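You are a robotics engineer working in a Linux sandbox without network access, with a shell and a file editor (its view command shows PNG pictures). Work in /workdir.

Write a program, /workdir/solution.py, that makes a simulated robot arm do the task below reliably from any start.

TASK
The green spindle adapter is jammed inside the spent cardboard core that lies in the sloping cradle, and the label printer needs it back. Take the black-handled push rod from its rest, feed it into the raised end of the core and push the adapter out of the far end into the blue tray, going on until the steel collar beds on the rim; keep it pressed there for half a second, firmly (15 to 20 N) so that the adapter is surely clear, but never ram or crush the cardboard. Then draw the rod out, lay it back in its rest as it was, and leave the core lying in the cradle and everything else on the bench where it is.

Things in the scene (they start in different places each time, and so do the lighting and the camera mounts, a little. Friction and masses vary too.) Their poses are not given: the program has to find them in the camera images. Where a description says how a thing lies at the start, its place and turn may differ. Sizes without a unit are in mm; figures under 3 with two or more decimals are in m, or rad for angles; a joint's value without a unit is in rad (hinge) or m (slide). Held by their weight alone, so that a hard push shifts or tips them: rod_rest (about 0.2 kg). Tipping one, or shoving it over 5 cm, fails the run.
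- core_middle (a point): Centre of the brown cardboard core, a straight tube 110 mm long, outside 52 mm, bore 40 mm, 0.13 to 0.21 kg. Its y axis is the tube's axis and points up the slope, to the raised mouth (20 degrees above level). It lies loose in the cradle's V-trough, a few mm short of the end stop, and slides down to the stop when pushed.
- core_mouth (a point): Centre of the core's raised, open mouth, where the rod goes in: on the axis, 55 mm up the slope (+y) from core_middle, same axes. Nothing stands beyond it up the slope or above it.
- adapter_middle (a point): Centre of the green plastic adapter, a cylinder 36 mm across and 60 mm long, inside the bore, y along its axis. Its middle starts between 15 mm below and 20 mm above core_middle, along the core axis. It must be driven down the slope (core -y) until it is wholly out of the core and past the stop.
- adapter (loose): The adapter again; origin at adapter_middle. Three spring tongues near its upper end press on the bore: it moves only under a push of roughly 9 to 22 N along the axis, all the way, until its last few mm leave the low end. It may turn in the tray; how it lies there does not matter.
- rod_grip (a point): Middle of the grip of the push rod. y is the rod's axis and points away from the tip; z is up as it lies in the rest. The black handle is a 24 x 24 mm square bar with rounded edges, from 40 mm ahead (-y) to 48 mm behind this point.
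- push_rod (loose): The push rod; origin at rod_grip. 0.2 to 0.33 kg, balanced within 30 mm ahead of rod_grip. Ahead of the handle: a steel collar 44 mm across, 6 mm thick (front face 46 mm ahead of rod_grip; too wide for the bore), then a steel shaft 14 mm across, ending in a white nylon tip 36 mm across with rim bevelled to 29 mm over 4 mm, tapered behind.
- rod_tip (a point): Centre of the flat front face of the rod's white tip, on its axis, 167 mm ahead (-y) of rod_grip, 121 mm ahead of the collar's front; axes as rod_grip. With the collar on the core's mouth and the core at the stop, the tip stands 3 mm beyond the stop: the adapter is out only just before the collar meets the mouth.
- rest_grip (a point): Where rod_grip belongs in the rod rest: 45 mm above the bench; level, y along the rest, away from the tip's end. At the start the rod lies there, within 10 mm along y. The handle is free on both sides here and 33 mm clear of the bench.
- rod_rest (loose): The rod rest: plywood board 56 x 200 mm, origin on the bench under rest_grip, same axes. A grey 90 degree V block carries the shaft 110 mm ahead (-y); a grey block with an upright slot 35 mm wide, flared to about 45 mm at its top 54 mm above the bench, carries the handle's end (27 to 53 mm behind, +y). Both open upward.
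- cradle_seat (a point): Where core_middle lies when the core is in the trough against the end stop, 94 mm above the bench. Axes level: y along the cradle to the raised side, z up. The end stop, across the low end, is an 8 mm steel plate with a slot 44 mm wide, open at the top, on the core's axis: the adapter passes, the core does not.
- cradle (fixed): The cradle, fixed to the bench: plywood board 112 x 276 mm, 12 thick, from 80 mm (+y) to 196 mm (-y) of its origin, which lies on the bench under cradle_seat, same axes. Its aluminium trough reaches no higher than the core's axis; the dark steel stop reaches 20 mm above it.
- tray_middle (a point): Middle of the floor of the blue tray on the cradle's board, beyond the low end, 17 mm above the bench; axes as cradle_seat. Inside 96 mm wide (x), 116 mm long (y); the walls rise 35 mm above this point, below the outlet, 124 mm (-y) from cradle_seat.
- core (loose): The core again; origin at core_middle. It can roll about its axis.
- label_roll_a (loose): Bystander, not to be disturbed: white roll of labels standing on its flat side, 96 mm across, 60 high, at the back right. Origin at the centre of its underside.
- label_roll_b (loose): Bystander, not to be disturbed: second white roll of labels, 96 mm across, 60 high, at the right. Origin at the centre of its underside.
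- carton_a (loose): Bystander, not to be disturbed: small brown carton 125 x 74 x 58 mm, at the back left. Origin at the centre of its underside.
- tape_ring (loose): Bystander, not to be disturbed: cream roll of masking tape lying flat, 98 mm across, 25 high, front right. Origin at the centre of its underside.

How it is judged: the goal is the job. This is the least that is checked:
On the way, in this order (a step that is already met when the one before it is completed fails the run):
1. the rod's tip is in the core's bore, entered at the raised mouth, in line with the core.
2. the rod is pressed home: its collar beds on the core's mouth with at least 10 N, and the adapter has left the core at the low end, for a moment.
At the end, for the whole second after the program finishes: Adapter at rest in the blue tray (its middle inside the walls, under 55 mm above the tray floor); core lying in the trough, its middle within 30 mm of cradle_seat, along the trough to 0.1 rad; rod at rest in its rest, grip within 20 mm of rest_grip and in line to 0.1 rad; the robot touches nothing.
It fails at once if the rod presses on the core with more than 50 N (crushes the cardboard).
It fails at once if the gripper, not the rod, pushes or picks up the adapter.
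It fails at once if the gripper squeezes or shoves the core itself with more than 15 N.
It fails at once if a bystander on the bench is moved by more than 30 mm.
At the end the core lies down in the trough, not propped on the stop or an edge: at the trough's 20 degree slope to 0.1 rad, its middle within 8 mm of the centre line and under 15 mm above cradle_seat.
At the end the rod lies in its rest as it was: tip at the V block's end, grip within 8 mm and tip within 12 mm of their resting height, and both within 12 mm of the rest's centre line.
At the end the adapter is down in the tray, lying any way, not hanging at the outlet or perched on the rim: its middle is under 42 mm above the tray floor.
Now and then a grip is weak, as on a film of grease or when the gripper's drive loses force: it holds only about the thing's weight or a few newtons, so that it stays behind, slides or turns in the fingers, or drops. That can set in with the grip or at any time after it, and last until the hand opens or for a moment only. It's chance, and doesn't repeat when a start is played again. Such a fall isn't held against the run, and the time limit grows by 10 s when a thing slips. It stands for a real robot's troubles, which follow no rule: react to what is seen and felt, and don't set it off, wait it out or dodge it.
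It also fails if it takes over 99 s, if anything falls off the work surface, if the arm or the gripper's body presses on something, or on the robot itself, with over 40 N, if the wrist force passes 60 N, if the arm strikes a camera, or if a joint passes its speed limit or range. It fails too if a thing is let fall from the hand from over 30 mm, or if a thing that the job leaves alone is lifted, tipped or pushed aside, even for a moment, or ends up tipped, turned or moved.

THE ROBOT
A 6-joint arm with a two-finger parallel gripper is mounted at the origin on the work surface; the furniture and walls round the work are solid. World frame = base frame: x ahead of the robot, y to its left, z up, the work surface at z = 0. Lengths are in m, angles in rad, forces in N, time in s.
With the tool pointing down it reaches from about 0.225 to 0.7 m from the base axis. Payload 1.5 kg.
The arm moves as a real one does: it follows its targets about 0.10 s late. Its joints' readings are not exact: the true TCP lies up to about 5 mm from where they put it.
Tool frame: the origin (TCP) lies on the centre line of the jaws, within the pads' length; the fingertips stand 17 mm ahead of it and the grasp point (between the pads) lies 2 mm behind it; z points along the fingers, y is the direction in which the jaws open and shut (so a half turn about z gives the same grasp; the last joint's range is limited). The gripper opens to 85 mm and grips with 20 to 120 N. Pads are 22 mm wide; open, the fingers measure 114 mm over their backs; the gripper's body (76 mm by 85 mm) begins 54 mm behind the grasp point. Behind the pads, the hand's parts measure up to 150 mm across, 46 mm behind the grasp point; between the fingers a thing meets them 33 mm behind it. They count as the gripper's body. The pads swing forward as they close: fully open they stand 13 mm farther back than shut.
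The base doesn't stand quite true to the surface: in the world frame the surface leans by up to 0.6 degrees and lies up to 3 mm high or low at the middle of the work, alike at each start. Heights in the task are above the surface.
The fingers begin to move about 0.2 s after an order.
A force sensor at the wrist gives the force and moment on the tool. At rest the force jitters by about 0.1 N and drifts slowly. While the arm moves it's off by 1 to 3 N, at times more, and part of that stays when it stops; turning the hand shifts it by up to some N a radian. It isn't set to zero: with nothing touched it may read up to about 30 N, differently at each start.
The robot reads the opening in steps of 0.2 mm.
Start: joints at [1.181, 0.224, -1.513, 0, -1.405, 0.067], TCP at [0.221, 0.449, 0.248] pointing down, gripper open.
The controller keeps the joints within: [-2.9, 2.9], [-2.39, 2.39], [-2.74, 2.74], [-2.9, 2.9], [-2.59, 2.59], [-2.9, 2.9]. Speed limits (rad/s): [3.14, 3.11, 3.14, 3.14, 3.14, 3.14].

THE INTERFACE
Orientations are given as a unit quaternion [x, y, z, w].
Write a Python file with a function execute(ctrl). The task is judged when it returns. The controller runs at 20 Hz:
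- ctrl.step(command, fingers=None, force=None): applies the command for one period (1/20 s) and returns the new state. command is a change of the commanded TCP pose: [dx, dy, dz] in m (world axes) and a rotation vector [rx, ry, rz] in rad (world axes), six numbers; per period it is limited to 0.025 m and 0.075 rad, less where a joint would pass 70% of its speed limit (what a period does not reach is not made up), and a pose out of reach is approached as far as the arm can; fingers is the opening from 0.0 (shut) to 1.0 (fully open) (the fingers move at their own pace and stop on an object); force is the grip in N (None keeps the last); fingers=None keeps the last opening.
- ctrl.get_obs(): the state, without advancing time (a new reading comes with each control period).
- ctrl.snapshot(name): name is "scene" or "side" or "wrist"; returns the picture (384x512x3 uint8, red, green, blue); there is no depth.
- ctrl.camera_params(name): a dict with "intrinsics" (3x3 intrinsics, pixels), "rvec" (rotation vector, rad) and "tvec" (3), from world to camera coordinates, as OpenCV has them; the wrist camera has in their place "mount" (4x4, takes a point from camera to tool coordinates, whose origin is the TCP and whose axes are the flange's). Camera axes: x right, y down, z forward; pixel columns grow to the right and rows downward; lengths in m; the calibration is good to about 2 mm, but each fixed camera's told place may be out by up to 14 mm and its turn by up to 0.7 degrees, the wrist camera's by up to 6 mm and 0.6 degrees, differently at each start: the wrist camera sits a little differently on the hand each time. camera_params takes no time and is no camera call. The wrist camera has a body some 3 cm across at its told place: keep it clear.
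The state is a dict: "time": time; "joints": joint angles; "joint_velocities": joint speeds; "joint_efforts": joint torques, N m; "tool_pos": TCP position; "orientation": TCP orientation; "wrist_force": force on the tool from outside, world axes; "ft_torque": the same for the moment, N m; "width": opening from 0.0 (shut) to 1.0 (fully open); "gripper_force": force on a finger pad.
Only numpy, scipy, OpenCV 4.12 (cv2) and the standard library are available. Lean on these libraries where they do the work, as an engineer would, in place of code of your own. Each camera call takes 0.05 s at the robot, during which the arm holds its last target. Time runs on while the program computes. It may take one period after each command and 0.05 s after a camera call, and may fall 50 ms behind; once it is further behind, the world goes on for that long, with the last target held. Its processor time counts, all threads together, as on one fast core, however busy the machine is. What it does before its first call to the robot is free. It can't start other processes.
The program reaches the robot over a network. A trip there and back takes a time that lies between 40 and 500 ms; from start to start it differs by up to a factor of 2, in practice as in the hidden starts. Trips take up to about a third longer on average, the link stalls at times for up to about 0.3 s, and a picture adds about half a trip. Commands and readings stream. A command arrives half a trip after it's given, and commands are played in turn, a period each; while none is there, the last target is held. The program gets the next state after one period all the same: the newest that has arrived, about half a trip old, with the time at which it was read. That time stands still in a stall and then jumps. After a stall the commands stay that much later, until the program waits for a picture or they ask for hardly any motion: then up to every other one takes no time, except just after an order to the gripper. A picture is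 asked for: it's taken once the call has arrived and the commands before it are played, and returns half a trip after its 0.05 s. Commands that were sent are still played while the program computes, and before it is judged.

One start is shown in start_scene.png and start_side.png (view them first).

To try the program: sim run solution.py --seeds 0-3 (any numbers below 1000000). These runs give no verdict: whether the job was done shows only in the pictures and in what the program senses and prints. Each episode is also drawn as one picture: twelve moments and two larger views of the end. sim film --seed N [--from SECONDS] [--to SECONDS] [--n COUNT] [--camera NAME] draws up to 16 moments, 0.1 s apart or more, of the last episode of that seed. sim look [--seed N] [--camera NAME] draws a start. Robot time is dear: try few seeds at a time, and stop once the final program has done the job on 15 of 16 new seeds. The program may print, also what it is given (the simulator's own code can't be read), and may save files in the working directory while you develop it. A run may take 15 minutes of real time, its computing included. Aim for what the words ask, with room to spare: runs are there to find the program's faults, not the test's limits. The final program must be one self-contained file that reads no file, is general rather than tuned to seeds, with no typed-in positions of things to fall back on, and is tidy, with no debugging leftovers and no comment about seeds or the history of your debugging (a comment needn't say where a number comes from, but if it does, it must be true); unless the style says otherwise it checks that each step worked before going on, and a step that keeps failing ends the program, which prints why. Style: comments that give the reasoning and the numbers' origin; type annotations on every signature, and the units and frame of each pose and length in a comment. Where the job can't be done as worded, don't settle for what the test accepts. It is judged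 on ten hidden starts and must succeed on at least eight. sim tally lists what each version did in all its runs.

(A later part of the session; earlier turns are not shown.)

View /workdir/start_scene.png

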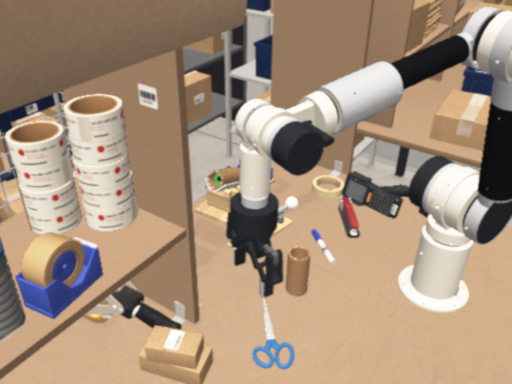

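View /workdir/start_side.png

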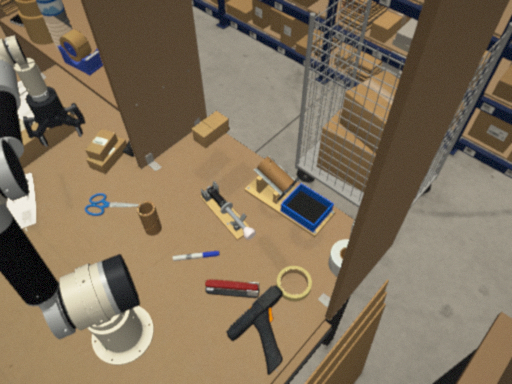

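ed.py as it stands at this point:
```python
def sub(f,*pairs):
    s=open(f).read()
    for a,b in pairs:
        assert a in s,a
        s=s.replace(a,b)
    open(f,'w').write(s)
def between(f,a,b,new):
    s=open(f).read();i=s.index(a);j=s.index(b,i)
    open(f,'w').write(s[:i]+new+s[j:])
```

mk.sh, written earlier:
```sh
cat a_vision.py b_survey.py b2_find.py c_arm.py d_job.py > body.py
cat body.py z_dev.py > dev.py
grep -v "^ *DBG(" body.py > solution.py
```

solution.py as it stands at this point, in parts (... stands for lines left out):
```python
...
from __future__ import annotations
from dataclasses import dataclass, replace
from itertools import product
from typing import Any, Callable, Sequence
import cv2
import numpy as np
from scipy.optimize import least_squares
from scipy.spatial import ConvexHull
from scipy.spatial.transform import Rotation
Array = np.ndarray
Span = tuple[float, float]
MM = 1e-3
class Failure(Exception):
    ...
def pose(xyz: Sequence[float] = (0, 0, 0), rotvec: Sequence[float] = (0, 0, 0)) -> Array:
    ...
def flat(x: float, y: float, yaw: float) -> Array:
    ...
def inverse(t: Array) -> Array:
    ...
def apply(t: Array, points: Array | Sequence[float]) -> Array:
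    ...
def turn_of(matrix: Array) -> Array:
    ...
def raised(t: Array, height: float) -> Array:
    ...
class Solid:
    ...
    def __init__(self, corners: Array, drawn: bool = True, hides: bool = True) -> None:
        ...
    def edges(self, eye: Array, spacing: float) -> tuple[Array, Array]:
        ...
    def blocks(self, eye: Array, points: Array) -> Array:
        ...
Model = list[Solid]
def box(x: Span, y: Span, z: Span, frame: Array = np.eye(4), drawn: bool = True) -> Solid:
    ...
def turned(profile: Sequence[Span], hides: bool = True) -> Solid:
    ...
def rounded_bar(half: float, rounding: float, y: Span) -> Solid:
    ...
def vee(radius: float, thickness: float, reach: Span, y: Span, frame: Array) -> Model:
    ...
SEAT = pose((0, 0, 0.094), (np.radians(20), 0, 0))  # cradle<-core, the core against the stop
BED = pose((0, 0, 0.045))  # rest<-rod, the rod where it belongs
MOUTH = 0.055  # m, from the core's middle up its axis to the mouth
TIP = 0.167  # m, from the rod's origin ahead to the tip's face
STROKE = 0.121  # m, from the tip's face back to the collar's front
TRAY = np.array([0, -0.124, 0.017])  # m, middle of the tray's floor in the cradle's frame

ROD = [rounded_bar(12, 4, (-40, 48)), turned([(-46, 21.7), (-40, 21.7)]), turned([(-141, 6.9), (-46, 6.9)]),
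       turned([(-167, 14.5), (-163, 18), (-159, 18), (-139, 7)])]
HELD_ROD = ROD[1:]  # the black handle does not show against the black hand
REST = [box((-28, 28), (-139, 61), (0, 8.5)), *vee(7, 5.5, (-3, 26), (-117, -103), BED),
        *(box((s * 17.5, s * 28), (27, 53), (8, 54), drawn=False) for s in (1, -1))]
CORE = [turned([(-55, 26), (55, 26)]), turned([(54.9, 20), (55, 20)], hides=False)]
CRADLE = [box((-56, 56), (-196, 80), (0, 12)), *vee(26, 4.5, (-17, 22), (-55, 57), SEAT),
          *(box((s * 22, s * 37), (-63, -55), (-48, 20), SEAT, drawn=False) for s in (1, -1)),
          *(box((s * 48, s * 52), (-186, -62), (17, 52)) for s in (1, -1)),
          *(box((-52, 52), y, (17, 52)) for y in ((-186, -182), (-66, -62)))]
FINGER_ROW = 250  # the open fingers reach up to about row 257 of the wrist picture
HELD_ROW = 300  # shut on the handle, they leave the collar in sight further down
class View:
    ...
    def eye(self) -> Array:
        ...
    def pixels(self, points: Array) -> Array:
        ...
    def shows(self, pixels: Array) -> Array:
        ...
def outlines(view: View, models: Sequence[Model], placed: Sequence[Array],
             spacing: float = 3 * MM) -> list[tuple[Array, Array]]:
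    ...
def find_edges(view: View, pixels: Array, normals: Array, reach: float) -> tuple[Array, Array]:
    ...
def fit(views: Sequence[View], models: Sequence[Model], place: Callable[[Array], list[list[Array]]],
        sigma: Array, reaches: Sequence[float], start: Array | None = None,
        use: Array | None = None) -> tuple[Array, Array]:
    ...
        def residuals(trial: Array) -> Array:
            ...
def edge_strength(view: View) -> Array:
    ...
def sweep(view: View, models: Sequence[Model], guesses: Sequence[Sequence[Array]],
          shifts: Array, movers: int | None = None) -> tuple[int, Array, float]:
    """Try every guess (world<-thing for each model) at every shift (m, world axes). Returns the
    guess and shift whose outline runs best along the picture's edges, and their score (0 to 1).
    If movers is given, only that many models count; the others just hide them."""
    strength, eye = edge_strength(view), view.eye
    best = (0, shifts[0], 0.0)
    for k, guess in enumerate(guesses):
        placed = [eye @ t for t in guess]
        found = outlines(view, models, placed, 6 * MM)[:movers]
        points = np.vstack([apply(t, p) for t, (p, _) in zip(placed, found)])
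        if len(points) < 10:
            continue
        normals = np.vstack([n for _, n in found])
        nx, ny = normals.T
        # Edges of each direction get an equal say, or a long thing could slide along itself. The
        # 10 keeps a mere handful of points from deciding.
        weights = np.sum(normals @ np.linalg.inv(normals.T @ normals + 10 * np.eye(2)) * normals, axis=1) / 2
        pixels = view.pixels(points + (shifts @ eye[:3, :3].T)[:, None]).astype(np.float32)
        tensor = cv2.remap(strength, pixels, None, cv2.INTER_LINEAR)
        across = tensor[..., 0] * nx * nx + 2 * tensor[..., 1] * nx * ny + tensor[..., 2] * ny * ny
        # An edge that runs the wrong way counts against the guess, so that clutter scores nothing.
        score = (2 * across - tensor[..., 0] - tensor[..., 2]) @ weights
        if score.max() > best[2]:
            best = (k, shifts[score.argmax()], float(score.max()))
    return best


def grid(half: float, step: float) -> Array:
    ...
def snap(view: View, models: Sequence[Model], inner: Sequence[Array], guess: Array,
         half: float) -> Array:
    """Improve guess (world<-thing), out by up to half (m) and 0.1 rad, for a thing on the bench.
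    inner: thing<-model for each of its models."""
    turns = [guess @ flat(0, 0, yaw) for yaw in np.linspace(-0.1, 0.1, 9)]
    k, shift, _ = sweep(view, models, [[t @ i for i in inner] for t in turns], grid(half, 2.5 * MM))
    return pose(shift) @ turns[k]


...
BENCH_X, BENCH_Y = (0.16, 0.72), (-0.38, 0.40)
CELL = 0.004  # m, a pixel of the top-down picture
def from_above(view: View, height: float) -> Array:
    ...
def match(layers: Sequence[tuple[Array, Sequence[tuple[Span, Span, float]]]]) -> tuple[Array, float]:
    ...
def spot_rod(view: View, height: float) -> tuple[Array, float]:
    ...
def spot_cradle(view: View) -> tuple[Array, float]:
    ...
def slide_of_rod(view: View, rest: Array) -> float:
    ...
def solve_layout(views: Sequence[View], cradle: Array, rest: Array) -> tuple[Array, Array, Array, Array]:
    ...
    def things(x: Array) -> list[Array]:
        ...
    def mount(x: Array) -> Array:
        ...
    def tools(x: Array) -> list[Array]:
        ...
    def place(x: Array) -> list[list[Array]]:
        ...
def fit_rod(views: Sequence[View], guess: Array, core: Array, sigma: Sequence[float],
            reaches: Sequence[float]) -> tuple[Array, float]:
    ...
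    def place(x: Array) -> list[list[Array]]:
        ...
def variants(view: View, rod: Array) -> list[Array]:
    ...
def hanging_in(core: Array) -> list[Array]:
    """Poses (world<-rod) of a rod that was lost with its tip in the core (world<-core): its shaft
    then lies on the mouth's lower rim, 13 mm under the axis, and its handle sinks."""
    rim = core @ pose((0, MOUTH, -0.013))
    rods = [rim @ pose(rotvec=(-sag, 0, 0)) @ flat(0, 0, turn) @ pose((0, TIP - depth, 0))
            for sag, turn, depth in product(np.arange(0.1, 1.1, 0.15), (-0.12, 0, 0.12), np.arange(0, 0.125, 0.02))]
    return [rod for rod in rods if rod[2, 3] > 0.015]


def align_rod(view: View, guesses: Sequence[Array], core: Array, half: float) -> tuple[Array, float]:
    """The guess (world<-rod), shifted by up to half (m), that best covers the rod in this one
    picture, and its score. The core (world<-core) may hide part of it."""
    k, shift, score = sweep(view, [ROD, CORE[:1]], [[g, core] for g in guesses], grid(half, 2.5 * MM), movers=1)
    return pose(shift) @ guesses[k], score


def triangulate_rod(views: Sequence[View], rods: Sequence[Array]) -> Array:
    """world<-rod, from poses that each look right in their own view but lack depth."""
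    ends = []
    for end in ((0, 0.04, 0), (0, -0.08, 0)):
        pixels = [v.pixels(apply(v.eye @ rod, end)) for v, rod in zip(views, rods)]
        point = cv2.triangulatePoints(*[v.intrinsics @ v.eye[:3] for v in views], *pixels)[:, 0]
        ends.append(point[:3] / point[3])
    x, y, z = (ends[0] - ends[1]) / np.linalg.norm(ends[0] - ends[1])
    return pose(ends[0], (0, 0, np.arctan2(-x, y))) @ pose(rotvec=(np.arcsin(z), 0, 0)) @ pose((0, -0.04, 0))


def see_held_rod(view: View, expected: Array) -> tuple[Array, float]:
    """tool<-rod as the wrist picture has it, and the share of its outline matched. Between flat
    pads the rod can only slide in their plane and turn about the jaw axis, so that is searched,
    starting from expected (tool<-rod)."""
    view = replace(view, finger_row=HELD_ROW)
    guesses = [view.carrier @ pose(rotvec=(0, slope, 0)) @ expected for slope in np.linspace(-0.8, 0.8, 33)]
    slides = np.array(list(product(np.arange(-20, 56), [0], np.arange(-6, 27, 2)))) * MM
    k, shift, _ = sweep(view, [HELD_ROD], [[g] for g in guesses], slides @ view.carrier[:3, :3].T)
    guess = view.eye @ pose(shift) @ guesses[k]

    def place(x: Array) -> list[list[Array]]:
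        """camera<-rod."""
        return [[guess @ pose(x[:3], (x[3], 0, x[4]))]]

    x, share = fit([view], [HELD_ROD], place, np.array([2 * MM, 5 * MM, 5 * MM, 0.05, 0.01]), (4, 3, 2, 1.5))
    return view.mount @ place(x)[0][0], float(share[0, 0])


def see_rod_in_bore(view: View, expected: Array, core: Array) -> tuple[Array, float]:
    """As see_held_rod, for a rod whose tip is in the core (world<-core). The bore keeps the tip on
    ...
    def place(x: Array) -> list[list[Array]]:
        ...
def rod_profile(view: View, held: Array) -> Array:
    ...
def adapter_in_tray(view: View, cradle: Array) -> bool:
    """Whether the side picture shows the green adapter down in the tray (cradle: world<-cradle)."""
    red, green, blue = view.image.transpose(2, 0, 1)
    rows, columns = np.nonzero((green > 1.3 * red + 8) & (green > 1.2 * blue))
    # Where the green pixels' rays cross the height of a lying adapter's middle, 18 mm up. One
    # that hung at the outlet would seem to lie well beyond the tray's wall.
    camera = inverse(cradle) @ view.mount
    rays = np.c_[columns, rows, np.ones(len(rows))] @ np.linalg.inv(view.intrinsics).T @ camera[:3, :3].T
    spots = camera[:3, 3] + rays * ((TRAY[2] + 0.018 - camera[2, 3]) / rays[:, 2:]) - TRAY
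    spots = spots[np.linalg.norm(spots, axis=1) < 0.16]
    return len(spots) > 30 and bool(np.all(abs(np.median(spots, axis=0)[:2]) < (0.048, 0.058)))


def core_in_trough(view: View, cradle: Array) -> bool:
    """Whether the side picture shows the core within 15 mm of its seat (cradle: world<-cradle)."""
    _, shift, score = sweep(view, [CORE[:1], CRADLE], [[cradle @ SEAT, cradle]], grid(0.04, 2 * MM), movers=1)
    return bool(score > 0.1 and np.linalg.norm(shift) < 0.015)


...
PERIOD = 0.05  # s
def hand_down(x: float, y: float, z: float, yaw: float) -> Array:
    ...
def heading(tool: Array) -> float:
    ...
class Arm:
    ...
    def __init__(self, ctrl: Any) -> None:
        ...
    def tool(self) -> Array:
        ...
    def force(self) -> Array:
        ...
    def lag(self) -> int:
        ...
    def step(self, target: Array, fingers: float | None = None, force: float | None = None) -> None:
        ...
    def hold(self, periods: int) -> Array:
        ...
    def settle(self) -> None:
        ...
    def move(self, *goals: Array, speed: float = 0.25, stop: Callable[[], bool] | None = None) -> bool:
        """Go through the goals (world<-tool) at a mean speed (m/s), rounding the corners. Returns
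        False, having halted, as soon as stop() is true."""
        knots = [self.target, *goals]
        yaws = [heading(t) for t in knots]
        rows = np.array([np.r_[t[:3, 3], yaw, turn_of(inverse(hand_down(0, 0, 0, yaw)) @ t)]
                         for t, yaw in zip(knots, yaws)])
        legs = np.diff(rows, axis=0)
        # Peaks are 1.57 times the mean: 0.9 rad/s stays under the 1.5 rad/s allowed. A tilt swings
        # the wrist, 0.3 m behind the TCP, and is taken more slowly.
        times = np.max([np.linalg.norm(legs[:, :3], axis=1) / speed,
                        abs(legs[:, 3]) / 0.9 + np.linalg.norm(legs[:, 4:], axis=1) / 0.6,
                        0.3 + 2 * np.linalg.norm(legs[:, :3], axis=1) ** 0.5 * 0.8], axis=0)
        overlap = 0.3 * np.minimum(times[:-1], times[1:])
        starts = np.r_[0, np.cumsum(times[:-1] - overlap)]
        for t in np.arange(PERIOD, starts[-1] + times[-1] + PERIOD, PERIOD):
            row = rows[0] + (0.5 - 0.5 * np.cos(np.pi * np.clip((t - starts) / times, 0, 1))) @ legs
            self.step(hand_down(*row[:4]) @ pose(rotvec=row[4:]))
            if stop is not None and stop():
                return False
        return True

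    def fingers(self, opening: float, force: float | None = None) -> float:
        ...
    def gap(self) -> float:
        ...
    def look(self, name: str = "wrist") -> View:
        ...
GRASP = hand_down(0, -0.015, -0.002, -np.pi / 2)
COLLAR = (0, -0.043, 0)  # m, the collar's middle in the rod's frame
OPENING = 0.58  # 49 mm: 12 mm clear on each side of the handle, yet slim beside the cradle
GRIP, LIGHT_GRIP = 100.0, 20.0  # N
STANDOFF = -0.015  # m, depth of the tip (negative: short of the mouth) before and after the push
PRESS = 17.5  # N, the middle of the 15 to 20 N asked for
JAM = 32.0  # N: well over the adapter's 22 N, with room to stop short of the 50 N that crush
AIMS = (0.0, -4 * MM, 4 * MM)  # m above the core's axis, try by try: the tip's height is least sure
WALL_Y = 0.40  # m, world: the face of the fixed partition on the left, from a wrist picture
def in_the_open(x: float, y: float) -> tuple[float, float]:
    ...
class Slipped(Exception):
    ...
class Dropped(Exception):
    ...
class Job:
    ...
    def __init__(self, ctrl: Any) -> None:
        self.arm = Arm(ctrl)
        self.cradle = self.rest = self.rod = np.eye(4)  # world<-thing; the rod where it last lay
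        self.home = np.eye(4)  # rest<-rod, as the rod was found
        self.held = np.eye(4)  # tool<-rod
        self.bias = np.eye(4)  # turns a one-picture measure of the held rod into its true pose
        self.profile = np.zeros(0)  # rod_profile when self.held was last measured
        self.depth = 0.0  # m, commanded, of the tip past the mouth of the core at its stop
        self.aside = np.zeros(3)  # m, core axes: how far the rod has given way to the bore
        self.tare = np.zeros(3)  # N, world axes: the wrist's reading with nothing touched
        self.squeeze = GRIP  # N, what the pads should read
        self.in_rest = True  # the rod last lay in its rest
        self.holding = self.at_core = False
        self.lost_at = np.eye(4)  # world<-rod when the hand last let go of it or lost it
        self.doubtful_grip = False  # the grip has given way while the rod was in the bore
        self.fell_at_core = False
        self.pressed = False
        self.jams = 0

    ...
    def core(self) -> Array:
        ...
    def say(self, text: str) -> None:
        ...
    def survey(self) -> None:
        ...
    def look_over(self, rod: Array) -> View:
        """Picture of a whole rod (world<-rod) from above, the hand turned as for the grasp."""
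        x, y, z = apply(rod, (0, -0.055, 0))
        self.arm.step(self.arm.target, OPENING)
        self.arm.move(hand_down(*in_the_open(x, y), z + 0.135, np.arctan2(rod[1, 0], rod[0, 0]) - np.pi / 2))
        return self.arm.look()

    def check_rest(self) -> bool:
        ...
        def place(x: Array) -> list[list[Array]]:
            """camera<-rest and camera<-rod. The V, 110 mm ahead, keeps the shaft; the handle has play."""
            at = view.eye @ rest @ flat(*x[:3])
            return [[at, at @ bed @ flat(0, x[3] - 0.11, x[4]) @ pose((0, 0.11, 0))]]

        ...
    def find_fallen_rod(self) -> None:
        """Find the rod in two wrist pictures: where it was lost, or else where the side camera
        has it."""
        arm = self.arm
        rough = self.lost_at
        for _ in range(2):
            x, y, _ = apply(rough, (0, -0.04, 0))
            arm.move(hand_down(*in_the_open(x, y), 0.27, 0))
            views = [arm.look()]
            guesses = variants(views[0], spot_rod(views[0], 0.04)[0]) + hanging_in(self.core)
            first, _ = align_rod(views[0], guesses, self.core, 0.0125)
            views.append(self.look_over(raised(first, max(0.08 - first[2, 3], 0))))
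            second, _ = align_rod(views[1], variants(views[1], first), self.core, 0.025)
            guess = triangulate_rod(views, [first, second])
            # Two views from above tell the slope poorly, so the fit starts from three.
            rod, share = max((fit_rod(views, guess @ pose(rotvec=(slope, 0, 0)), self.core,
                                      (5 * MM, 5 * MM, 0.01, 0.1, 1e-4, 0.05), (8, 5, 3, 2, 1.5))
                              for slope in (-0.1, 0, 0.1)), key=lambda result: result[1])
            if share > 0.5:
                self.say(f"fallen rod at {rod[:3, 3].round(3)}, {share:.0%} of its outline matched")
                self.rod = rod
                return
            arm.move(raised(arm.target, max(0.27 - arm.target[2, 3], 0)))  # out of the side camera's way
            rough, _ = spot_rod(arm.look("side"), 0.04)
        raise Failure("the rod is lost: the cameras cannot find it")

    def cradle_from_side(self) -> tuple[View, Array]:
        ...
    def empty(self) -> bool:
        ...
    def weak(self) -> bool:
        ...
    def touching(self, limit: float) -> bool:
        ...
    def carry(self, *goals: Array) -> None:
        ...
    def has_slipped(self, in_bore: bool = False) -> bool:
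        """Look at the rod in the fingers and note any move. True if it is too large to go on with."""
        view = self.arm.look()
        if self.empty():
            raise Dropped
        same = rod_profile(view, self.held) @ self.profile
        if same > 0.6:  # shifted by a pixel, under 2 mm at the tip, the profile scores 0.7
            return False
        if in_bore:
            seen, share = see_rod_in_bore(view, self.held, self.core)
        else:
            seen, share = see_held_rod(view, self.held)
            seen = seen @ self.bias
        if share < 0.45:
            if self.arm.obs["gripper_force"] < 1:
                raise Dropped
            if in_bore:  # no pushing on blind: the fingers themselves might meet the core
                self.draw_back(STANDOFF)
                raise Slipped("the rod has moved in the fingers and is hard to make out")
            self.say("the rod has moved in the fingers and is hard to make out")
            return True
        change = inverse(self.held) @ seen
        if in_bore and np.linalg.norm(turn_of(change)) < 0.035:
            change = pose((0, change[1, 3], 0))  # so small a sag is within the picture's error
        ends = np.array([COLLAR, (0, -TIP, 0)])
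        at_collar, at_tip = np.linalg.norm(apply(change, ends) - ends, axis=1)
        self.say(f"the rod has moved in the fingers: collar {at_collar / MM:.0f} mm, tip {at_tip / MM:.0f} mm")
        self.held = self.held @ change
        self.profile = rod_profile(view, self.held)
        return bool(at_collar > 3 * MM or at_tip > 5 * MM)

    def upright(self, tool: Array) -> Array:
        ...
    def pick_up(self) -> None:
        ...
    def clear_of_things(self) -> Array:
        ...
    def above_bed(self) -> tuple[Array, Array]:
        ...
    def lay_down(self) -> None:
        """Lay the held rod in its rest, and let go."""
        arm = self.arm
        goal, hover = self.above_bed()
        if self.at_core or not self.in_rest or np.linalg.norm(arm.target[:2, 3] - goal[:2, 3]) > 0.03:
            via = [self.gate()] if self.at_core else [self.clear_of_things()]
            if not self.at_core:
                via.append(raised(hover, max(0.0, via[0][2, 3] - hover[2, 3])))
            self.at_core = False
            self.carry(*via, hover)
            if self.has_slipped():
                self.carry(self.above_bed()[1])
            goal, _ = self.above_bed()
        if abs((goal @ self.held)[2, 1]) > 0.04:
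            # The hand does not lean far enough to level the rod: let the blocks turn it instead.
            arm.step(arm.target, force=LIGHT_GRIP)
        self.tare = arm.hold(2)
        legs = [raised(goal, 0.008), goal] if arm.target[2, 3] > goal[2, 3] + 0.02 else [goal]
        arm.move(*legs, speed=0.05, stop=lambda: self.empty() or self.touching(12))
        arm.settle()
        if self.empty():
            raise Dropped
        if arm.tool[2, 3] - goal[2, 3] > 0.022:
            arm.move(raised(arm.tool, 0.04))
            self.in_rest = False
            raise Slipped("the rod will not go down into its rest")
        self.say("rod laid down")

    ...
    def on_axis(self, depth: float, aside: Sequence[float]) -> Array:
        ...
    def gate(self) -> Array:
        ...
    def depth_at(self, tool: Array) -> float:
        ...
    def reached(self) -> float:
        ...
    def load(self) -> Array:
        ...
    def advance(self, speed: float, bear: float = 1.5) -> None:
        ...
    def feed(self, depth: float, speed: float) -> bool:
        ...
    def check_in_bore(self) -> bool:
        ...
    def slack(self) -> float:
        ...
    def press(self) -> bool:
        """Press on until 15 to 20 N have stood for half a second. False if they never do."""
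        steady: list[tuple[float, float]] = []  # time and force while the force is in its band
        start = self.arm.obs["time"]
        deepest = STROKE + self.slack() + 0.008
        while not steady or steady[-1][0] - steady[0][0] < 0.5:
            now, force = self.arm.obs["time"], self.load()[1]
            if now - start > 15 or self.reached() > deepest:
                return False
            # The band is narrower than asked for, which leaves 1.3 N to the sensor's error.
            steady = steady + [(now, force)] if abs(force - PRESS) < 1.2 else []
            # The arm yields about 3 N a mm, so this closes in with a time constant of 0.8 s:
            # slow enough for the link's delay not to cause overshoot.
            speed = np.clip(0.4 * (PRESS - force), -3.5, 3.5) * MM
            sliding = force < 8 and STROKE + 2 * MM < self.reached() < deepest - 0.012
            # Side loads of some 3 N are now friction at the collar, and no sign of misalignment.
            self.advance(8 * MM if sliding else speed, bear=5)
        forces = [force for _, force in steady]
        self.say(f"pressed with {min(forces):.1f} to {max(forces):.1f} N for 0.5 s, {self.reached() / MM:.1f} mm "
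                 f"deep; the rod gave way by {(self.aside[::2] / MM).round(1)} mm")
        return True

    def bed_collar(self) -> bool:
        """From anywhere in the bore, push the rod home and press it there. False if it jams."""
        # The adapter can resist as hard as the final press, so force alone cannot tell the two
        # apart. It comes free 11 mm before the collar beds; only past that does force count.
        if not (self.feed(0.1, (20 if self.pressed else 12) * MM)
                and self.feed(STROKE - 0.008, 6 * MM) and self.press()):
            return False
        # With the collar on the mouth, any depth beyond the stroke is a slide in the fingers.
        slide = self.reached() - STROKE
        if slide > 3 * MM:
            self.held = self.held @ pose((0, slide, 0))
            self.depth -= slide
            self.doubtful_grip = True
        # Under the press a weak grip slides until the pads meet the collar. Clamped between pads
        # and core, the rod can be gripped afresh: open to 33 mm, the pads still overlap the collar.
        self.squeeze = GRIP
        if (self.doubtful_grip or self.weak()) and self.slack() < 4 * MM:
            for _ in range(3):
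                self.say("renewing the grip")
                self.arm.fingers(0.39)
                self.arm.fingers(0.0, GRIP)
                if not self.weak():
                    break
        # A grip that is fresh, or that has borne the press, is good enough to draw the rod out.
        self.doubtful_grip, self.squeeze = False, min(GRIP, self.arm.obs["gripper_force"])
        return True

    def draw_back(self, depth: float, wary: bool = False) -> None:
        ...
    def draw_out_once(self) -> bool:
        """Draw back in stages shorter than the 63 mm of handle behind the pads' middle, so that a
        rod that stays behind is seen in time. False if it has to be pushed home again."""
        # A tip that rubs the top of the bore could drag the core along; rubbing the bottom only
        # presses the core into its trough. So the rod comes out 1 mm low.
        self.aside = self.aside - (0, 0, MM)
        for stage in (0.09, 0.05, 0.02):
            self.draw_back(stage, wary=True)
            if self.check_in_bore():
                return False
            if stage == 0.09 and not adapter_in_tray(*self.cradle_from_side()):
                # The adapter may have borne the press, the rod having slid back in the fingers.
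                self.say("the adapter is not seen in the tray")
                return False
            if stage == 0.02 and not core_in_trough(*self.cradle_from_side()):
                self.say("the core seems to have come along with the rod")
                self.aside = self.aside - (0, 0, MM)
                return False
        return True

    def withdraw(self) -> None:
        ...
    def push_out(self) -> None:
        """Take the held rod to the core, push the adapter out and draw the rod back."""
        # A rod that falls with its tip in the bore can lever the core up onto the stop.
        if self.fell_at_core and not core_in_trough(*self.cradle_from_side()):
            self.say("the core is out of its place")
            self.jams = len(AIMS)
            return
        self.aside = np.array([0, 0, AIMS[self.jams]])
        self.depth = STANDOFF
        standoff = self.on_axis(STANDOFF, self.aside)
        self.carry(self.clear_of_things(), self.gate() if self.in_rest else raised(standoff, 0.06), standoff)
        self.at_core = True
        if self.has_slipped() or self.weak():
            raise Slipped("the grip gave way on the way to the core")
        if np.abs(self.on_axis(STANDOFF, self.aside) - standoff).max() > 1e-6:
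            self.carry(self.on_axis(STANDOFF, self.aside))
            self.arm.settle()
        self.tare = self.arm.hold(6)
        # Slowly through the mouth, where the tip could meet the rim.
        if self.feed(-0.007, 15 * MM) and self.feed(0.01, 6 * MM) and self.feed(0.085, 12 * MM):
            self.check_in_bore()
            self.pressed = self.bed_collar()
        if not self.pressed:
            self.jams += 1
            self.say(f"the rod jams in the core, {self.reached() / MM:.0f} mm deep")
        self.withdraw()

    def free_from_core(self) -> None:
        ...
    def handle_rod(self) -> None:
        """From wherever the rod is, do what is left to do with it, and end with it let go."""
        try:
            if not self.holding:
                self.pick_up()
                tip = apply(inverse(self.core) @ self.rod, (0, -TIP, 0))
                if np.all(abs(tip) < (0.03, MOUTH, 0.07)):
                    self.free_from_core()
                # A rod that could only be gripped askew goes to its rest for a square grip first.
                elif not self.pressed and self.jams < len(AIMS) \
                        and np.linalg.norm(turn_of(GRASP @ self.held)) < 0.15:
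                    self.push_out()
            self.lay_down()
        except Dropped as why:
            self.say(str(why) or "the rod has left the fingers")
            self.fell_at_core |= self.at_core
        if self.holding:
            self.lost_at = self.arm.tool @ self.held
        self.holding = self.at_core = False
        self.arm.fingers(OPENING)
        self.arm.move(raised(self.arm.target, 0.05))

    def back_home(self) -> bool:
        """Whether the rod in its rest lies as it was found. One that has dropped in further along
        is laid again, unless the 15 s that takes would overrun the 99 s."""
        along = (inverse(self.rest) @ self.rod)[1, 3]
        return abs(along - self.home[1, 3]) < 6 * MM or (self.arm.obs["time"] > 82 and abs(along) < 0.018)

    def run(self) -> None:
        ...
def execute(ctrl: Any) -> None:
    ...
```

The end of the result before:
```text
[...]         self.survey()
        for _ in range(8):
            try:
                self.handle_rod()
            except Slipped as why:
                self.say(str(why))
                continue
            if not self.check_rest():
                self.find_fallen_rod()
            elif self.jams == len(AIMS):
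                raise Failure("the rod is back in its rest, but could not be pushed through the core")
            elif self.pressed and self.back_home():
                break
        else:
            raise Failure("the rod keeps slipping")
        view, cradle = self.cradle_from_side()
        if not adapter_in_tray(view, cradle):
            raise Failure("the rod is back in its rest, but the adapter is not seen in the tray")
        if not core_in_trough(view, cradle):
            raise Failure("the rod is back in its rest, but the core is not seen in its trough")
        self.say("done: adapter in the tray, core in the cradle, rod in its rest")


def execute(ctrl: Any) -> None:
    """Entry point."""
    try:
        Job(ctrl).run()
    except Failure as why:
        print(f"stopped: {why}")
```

```bash
cd /workdir; python3 - <<'E'
from ed import *
f='d_job.py'
sub(f,('''        self.pressed = False
        self.jams''','''        self.last_gap = 8 * MM  # m, of the collar from the mouth, where force takes over from depth
        self.pressed = False
        self.jams'''),
("self.feed(STROKE - 0.008, 6 * MM)","self.feed(STROKE - self.last_gap, 6 * MM)"),
('''                # The adapter may have borne the press, the rod having slid back in the fingers.
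                self.say("the adapter is not seen in the tray")
''','''                # The adapter may have borne the press in the collar's place: go deeper next time.
                self.say("the adapter is not seen in the tray")
                self.last_gap = 4 * MM
'''),
('"""Lay the held rod in its rest, and let go."""','"""Set the held rod down in its rest, ready to be let go."""'),
("first, _ = align_rod","first = align_rod"),("second, _ = align_rod","second = align_rod"),
('''                if np.all(abs(tip) < (0.03, MOUTH, 0.07)):
                    self.free_from_core()
                # A rod that could only be gripped askew goes to its rest for a square grip first.
                elif not self.pressed and self.jams < len(AIMS) \\
                        and np.linalg.norm(turn_of(GRASP @ self.held)) < 0.15:
''','''                # A fallen rod that could only be gripped askew goes to its rest for a square grip.
                square = self.in_rest or np.linalg.norm(turn_of(GRASP @ self.held)) < 0.15
                if np.all(abs(tip) < (0.03, MOUTH, 0.07)):
                    self.free_from_core()
                elif square and not self.pressed and self.jams < len(AIMS):
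'''),
('''        self.arm.move(hand_down(*in_the_open(x, y), z + 0.135, np.arctan2(rod[1, 0], rod[0, 0]) - np.pi / 2))
''','''        yaw = np.arctan2(rod[1, 0], rod[0, 0]) - np.pi / 2
        self.arm.move(hand_down(*in_the_open(x, y), z + 0.135, yaw))
'''),
('"""camera<-rest and camera<-rod. The V, 110 mm ahead, keeps the shaft; the handle has play."""','"""camera<-rest and camera<-rod; the rod can swing about the V, 110 mm ahead."""'),
('''            arm.move(raised(arm.target, max(0.27 - arm.target[2, 3], 0)))  # out of the side camera's way
''','''            # Up, out of the side camera's way.
            arm.move(raised(arm.target, max(0.27 - arm.target[2, 3], 0)))
'''),
('''        self.say(f"the rod has moved in the fingers: collar {at_collar / MM:.0f} mm, tip {at_tip / MM:.0f} mm")''',
'''        self.say(f"the rod has moved in the fingers: collar {at_collar / MM:.1f} mm, "
                 f"tip {at_tip / MM:.1f} mm")'''),
('''        self.say(f"pressed with {min(forces):.1f} to {max(forces):.1f} N for 0.5 s, {self.reached() / MM:.1f} mm "
                 f"deep; the rod gave way by {(self.aside[::2] / MM).round(1)} mm")''','''        self.say(f"pressed with {min(forces):.1f} to {max(forces):.1f} N for 0.5 s, "
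                 f"{self.reached() / MM:.1f} mm deep")'''),
('''        self.carry(self.clear_of_things(), self.gate() if self.in_rest else raised(standoff, 0.06), standoff)
''','''        via = self.gate() if self.in_rest else raised(standoff, 0.06)
        self.carry(self.clear_of_things(), via, standoff)
'''),
('''        if np.abs(self.on_axis(STANDOFF, self.aside) - standoff).max() > 1e-6:
''','''        if not np.allclose(self.on_axis(STANDOFF, self.aside), standoff):  # make up a small slip
'''),
('''        return abs(along - self.home[1, 3]) < 6 * MM or (self.arm.obs["time"] > 82 and abs(along) < 0.018)
''','''        late = self.arm.obs["time"] > 82
        return abs(along - self.home[1, 3]) < 6 * MM or (late and abs(along) < 0.018)
'''))
f='b2_find.py'
sub(f,("half: float) -> tuple[Array, float]:\n    \"\"\"The guess","half: float) -> Array:\n    \"\"\"The guess"),("picture, and its score. The core","picture. The core"),
('''    k, shift, score = sweep(view, [ROD, CORE[:1]], [[g, core] for g in guesses], grid(half, 2.5 * MM), movers=1)
    return pose(shift) @ guesses[k], score''','''    k, shift, _ = sweep(view, [ROD, CORE[:1]], [[g, core] for g in guesses], grid(half, 2.5 * MM),
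                        movers=1)
    return pose(shift) @ guesses[k]'''),
('''            for sag, turn, depth in product(np.arange(0.1, 1.1, 0.15), (-0.12, 0, 0.12), np.arange(0, 0.125, 0.02))]''','''            for sag, turn, depth in product(np.arange(0.1, 1.1, 0.15), (-0.12, 0, 0.12),
                                            np.arange(0, 0.125, 0.02))]'''),
('''    return pose(ends[0], (0, 0, np.arctan2(-x, y))) @ pose(rotvec=(np.arcsin(z), 0, 0)) @ pose((0, -0.04, 0))''','''    level = pose(ends[0], (0, 0, np.arctan2(-x, y)))
    return level @ pose(rotvec=(np.arcsin(z), 0, 0)) @ pose((0, -0.04, 0))'''),
('''    guesses = [view.carrier @ pose(rotvec=(0, slope, 0)) @ expected for slope in np.linspace(-0.8, 0.8, 33)]''','''    guesses = [view.carrier @ pose(rotvec=(0, slope, 0)) @ expected
               for slope in np.linspace(-0.8, 0.8, 33)]'''),
('''    x, share = fit([view], [HELD_ROD], place, np.array([2 * MM, 5 * MM, 5 * MM, 0.05, 0.01]), (4, 3, 2, 1.5))''','''    sigma = np.array([2 * MM, 5 * MM, 5 * MM, 0.05, 0.01])
    x, share = fit([view], [HELD_ROD], place, sigma, (4, 3, 2, 1.5))'''),
('''18 mm up. One
    # that hung at the outlet would seem to lie well beyond the tray's wall.''','''18 mm up. For
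    # one that hung at the outlet, they would cross it by the wall on that side.'''),("(0.048, 0.058)","(0.048, 0.052)"),
('''    _, shift, score = sweep(view, [CORE[:1], CRADLE], [[cradle @ SEAT, cradle]], grid(0.04, 2 * MM), movers=1)''','''    _, shift, score = sweep(view, [CORE[:1], CRADLE], [[cradle @ SEAT, cradle]], grid(0.04, 2 * MM),
                            movers=1)'''))
sub('a_vision.py',('''ROD = [rounded_bar(12, 4, (-40, 48)), turned([(-46, 21.7), (-40, 21.7)]), turned([(-141, 6.9), (-46, 6.9)]),
       turned([(-167, 14.5), (-163, 18), (-159, 18), (-139, 7)])]''','''ROD = [rounded_bar(12, 4, (-40, 48)), turned([(-46, 21.7), (-40, 21.7)]),
       turned([(-141, 6.9), (-46, 6.9)]), turned([(-167, 14.5), (-163, 18), (-159, 18), (-139, 7)])]'''),
('''        weights = np.sum(normals @ np.linalg.inv(normals.T @ normals + 10 * np.eye(2)) * normals, axis=1) / 2''','''        spread = normals.T @ normals + 10 * np.eye(2)
        weights = np.sum(normals @ np.linalg.inv(spread) * normals, axis=1) / 2'''))
sub('c_arm.py',("0.3 + 2 * np.linalg.norm(legs[:, :3], axis=1) ** 0.5 * 0.8]","0.3 + 1.6 * np.linalg.norm(legs[:, :3], axis=1) ** 0.5]"),
("and is taken more slowly.","and is taken more slowly. The last term keeps\n        # short moves gentle, under 2 m/s^2."))
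E
sh mk.sh; grep -n DBG solution.py; sim run solution.py --seeds 100-107
```

```text
seed 100: ran (53.28 s, 2.58 s of it while the program computed)
  peaks (forces smoothed over 0.04 s; joint_speed as a share of its limit): {'wrist_N': 15.77, 'joint_speed': 0.29}
  printed:
    survey: outlines matched: core [0.86 1.  ], rod [0.79 0.85]
     10.2 s  rod at [0.446 0.278 0.042], cradle at [ 0.603  0.041 -0.002]
     15.3 s  rod in hand
     37.1 s  pressed with 16.4 to 16.8 N for 0.5 s, 120.4 mm deep
     48.5 s  rod laid down
     51.6 s  done: adapter in the tray, core in the cradle, rod in its rest
seed 101: ran (53.44 s, 2.63 s of it while the program computed)
  peaks (forces smoothed over 0.04 s; joint_speed as a share of its limit): {'wrist_N': 16.08, 'joint_speed': 0.31}
  printed:
    survey: outlines matched: core [0.93 1.  ], rod [0.79 0.88]
     10.5 s  rod at [0.416 0.192 0.042], cradle at [ 0.594  0.021 -0.002]
     15.8 s  rod in hand
     36.9 s  pressed with 16.4 to 17.0 N for 0.5 s, 120.0 mm deep
     48.5 s  rod laid down
     51.8 s  done: adapter in the tray, core in the cradle, rod in its rest
seed 102: ran (54.74 s, 2.66 s of it while the program computed)
  peaks (forces smoothed over 0.04 s; joint_speed as a share of its limit): {'wrist_N': 16.06, 'joint_speed': 0.28}
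  printed:
    survey: outlines matched: core [0.81 0.99], rod [0.7  0.84]
     10.9 s  rod at [0.514 0.243 0.039], cradle at [ 0.605 -0.032 -0.003]
     16.4 s  rod in hand
     37.9 s  pressed with 16.4 to 16.9 N for 0.5 s, 120.6 mm deep
     49.7 s  rod laid down
     53.1 s  done: adapter in the tray, core in the cradle, rod in its rest
seed 103: ran (57.13 s, 2.59 s of it while the program computed)
  peaks (forces smoothed over 0.04 s; joint_speed as a share of its limit): {'wrist_N': 15.64, 'joint_speed': 0.3}
  printed:
    survey: outlines matched: core [0.93 1.  ], rod [0.8  0.89]
     11.0 s  rod at [0.428 0.167 0.041], cradle at [ 0.607  0.077 -0.005]
     16.6 s  rod in hand
     38.9 s  pressed with 16.3 to 16.8 N for 0.5 s, 120.7 mm deep
     51.9 s  rod laid down
     55.5 s  done: adapter in the tray, core in the cradle, rod in its rest
seed 104: ran (57.07 s, 2.69 s of it while the program computed)
  peaks (forces smoothed over 0.04 s; joint_speed as a share of its limit): {'wrist_N': 15.65, 'joint_speed': 0.31}
  printed:
    survey: outlines matched: core [0.88 1.  ], rod [0.78 0.83]
     11.0 s  rod at [0.478 0.108 0.043], cradle at [ 0.607  0.035 -0.003]
     16.8 s  rod in hand
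     38.7 s  pressed with 16.3 to 17.0 N for 0.5 s, 120.2 mm deep
     51.6 s  rod laid down
     55.4 s  done: adapter in the tray, core in the cradle, rod in its rest
seed 105: ran (51.66 s, 2.56 s of it while the program computed)
  peaks (forces smoothed over 0.04 s; joint_speed as a share of its limit): {'wrist_N': 16.15, 'joint_speed': 0.3}
  printed:
    survey: outlines matched: core [0.89 1.  ], rod [0.74 0.9 ]
      9.7 s  rod at [0.432 0.226 0.042], cradle at [ 0.557 -0.024 -0.001]
     15.0 s  rod in hand
     35.9 s  pressed with 16.3 to 17.0 N for 0.5 s, 120.4 mm deep
     46.9 s  rod laid down
     50.1 s  done: adapter in the tray, core in the cradle, rod in its rest
seed 106: ran (53.8 s, 2.62 s of it while the program computed)
  peaks (forces smoothed over 0.04 s; joint_speed as a share of its limit): {'wrist_N': 15.58, 'joint_speed': 0.3}
  printed:
    survey: outlines matched: core [0.9 1. ], rod [0.78 0.88]
     10.8 s  rod at [0.48  0.177 0.043], cradle at [ 0.612  0.048 -0.002]
     16.1 s  rod in hand
     36.9 s  pressed with 16.4 to 17.0 N for 0.5 s, 120.8 mm deep
     48.8 s  rod laid down
     52.1 s  done: adapter in the tray, core in the cradle, rod in its rest
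seed 107: ran (55.25 s, 2.57 s of it while the program computed)
  peaks (forces smoothed over 0.04 s; joint_speed as a share of its limit): {'wrist_N': 16.19, 'joint_speed': 0.33}
  printed:
    survey: outlines matched: core [0.87 1.  ], rod [0.82 0.89]
     10.8 s  rod at [0.444 0.049 0.042], cradle at [ 0.592 -0.006 -0.005]
     16.0 s  rod in hand
     38.3 s  pressed with 17.0 to 17.7 N for 0.5 s, 120.6 mm deep
     50.4 s  rod laid down
     53.6 s  done: adapter in the tray, core in the cradle, rod in its rest
seed 100 drawn, picture: /workdir/pics/film_38_100.png
seed 101 drawn, picture: /workdir/pics/film_38_101.png
seed 102 drawn, picture: /workdir/pics/film_38_102.png
seed 103 drawn, picture: /workdir/pics/film_38_103.png
seed 104 drawn, picture: /workdir/pics/film_38_104.png
seed 105 drawn, picture: /workdir/pics/film_38_105.png
seed 106 drawn, picture: /workdir/pics/film_38_106.png
seed 107 drawn, picture: /workdir/pics/film_38_107.png
8 run
```

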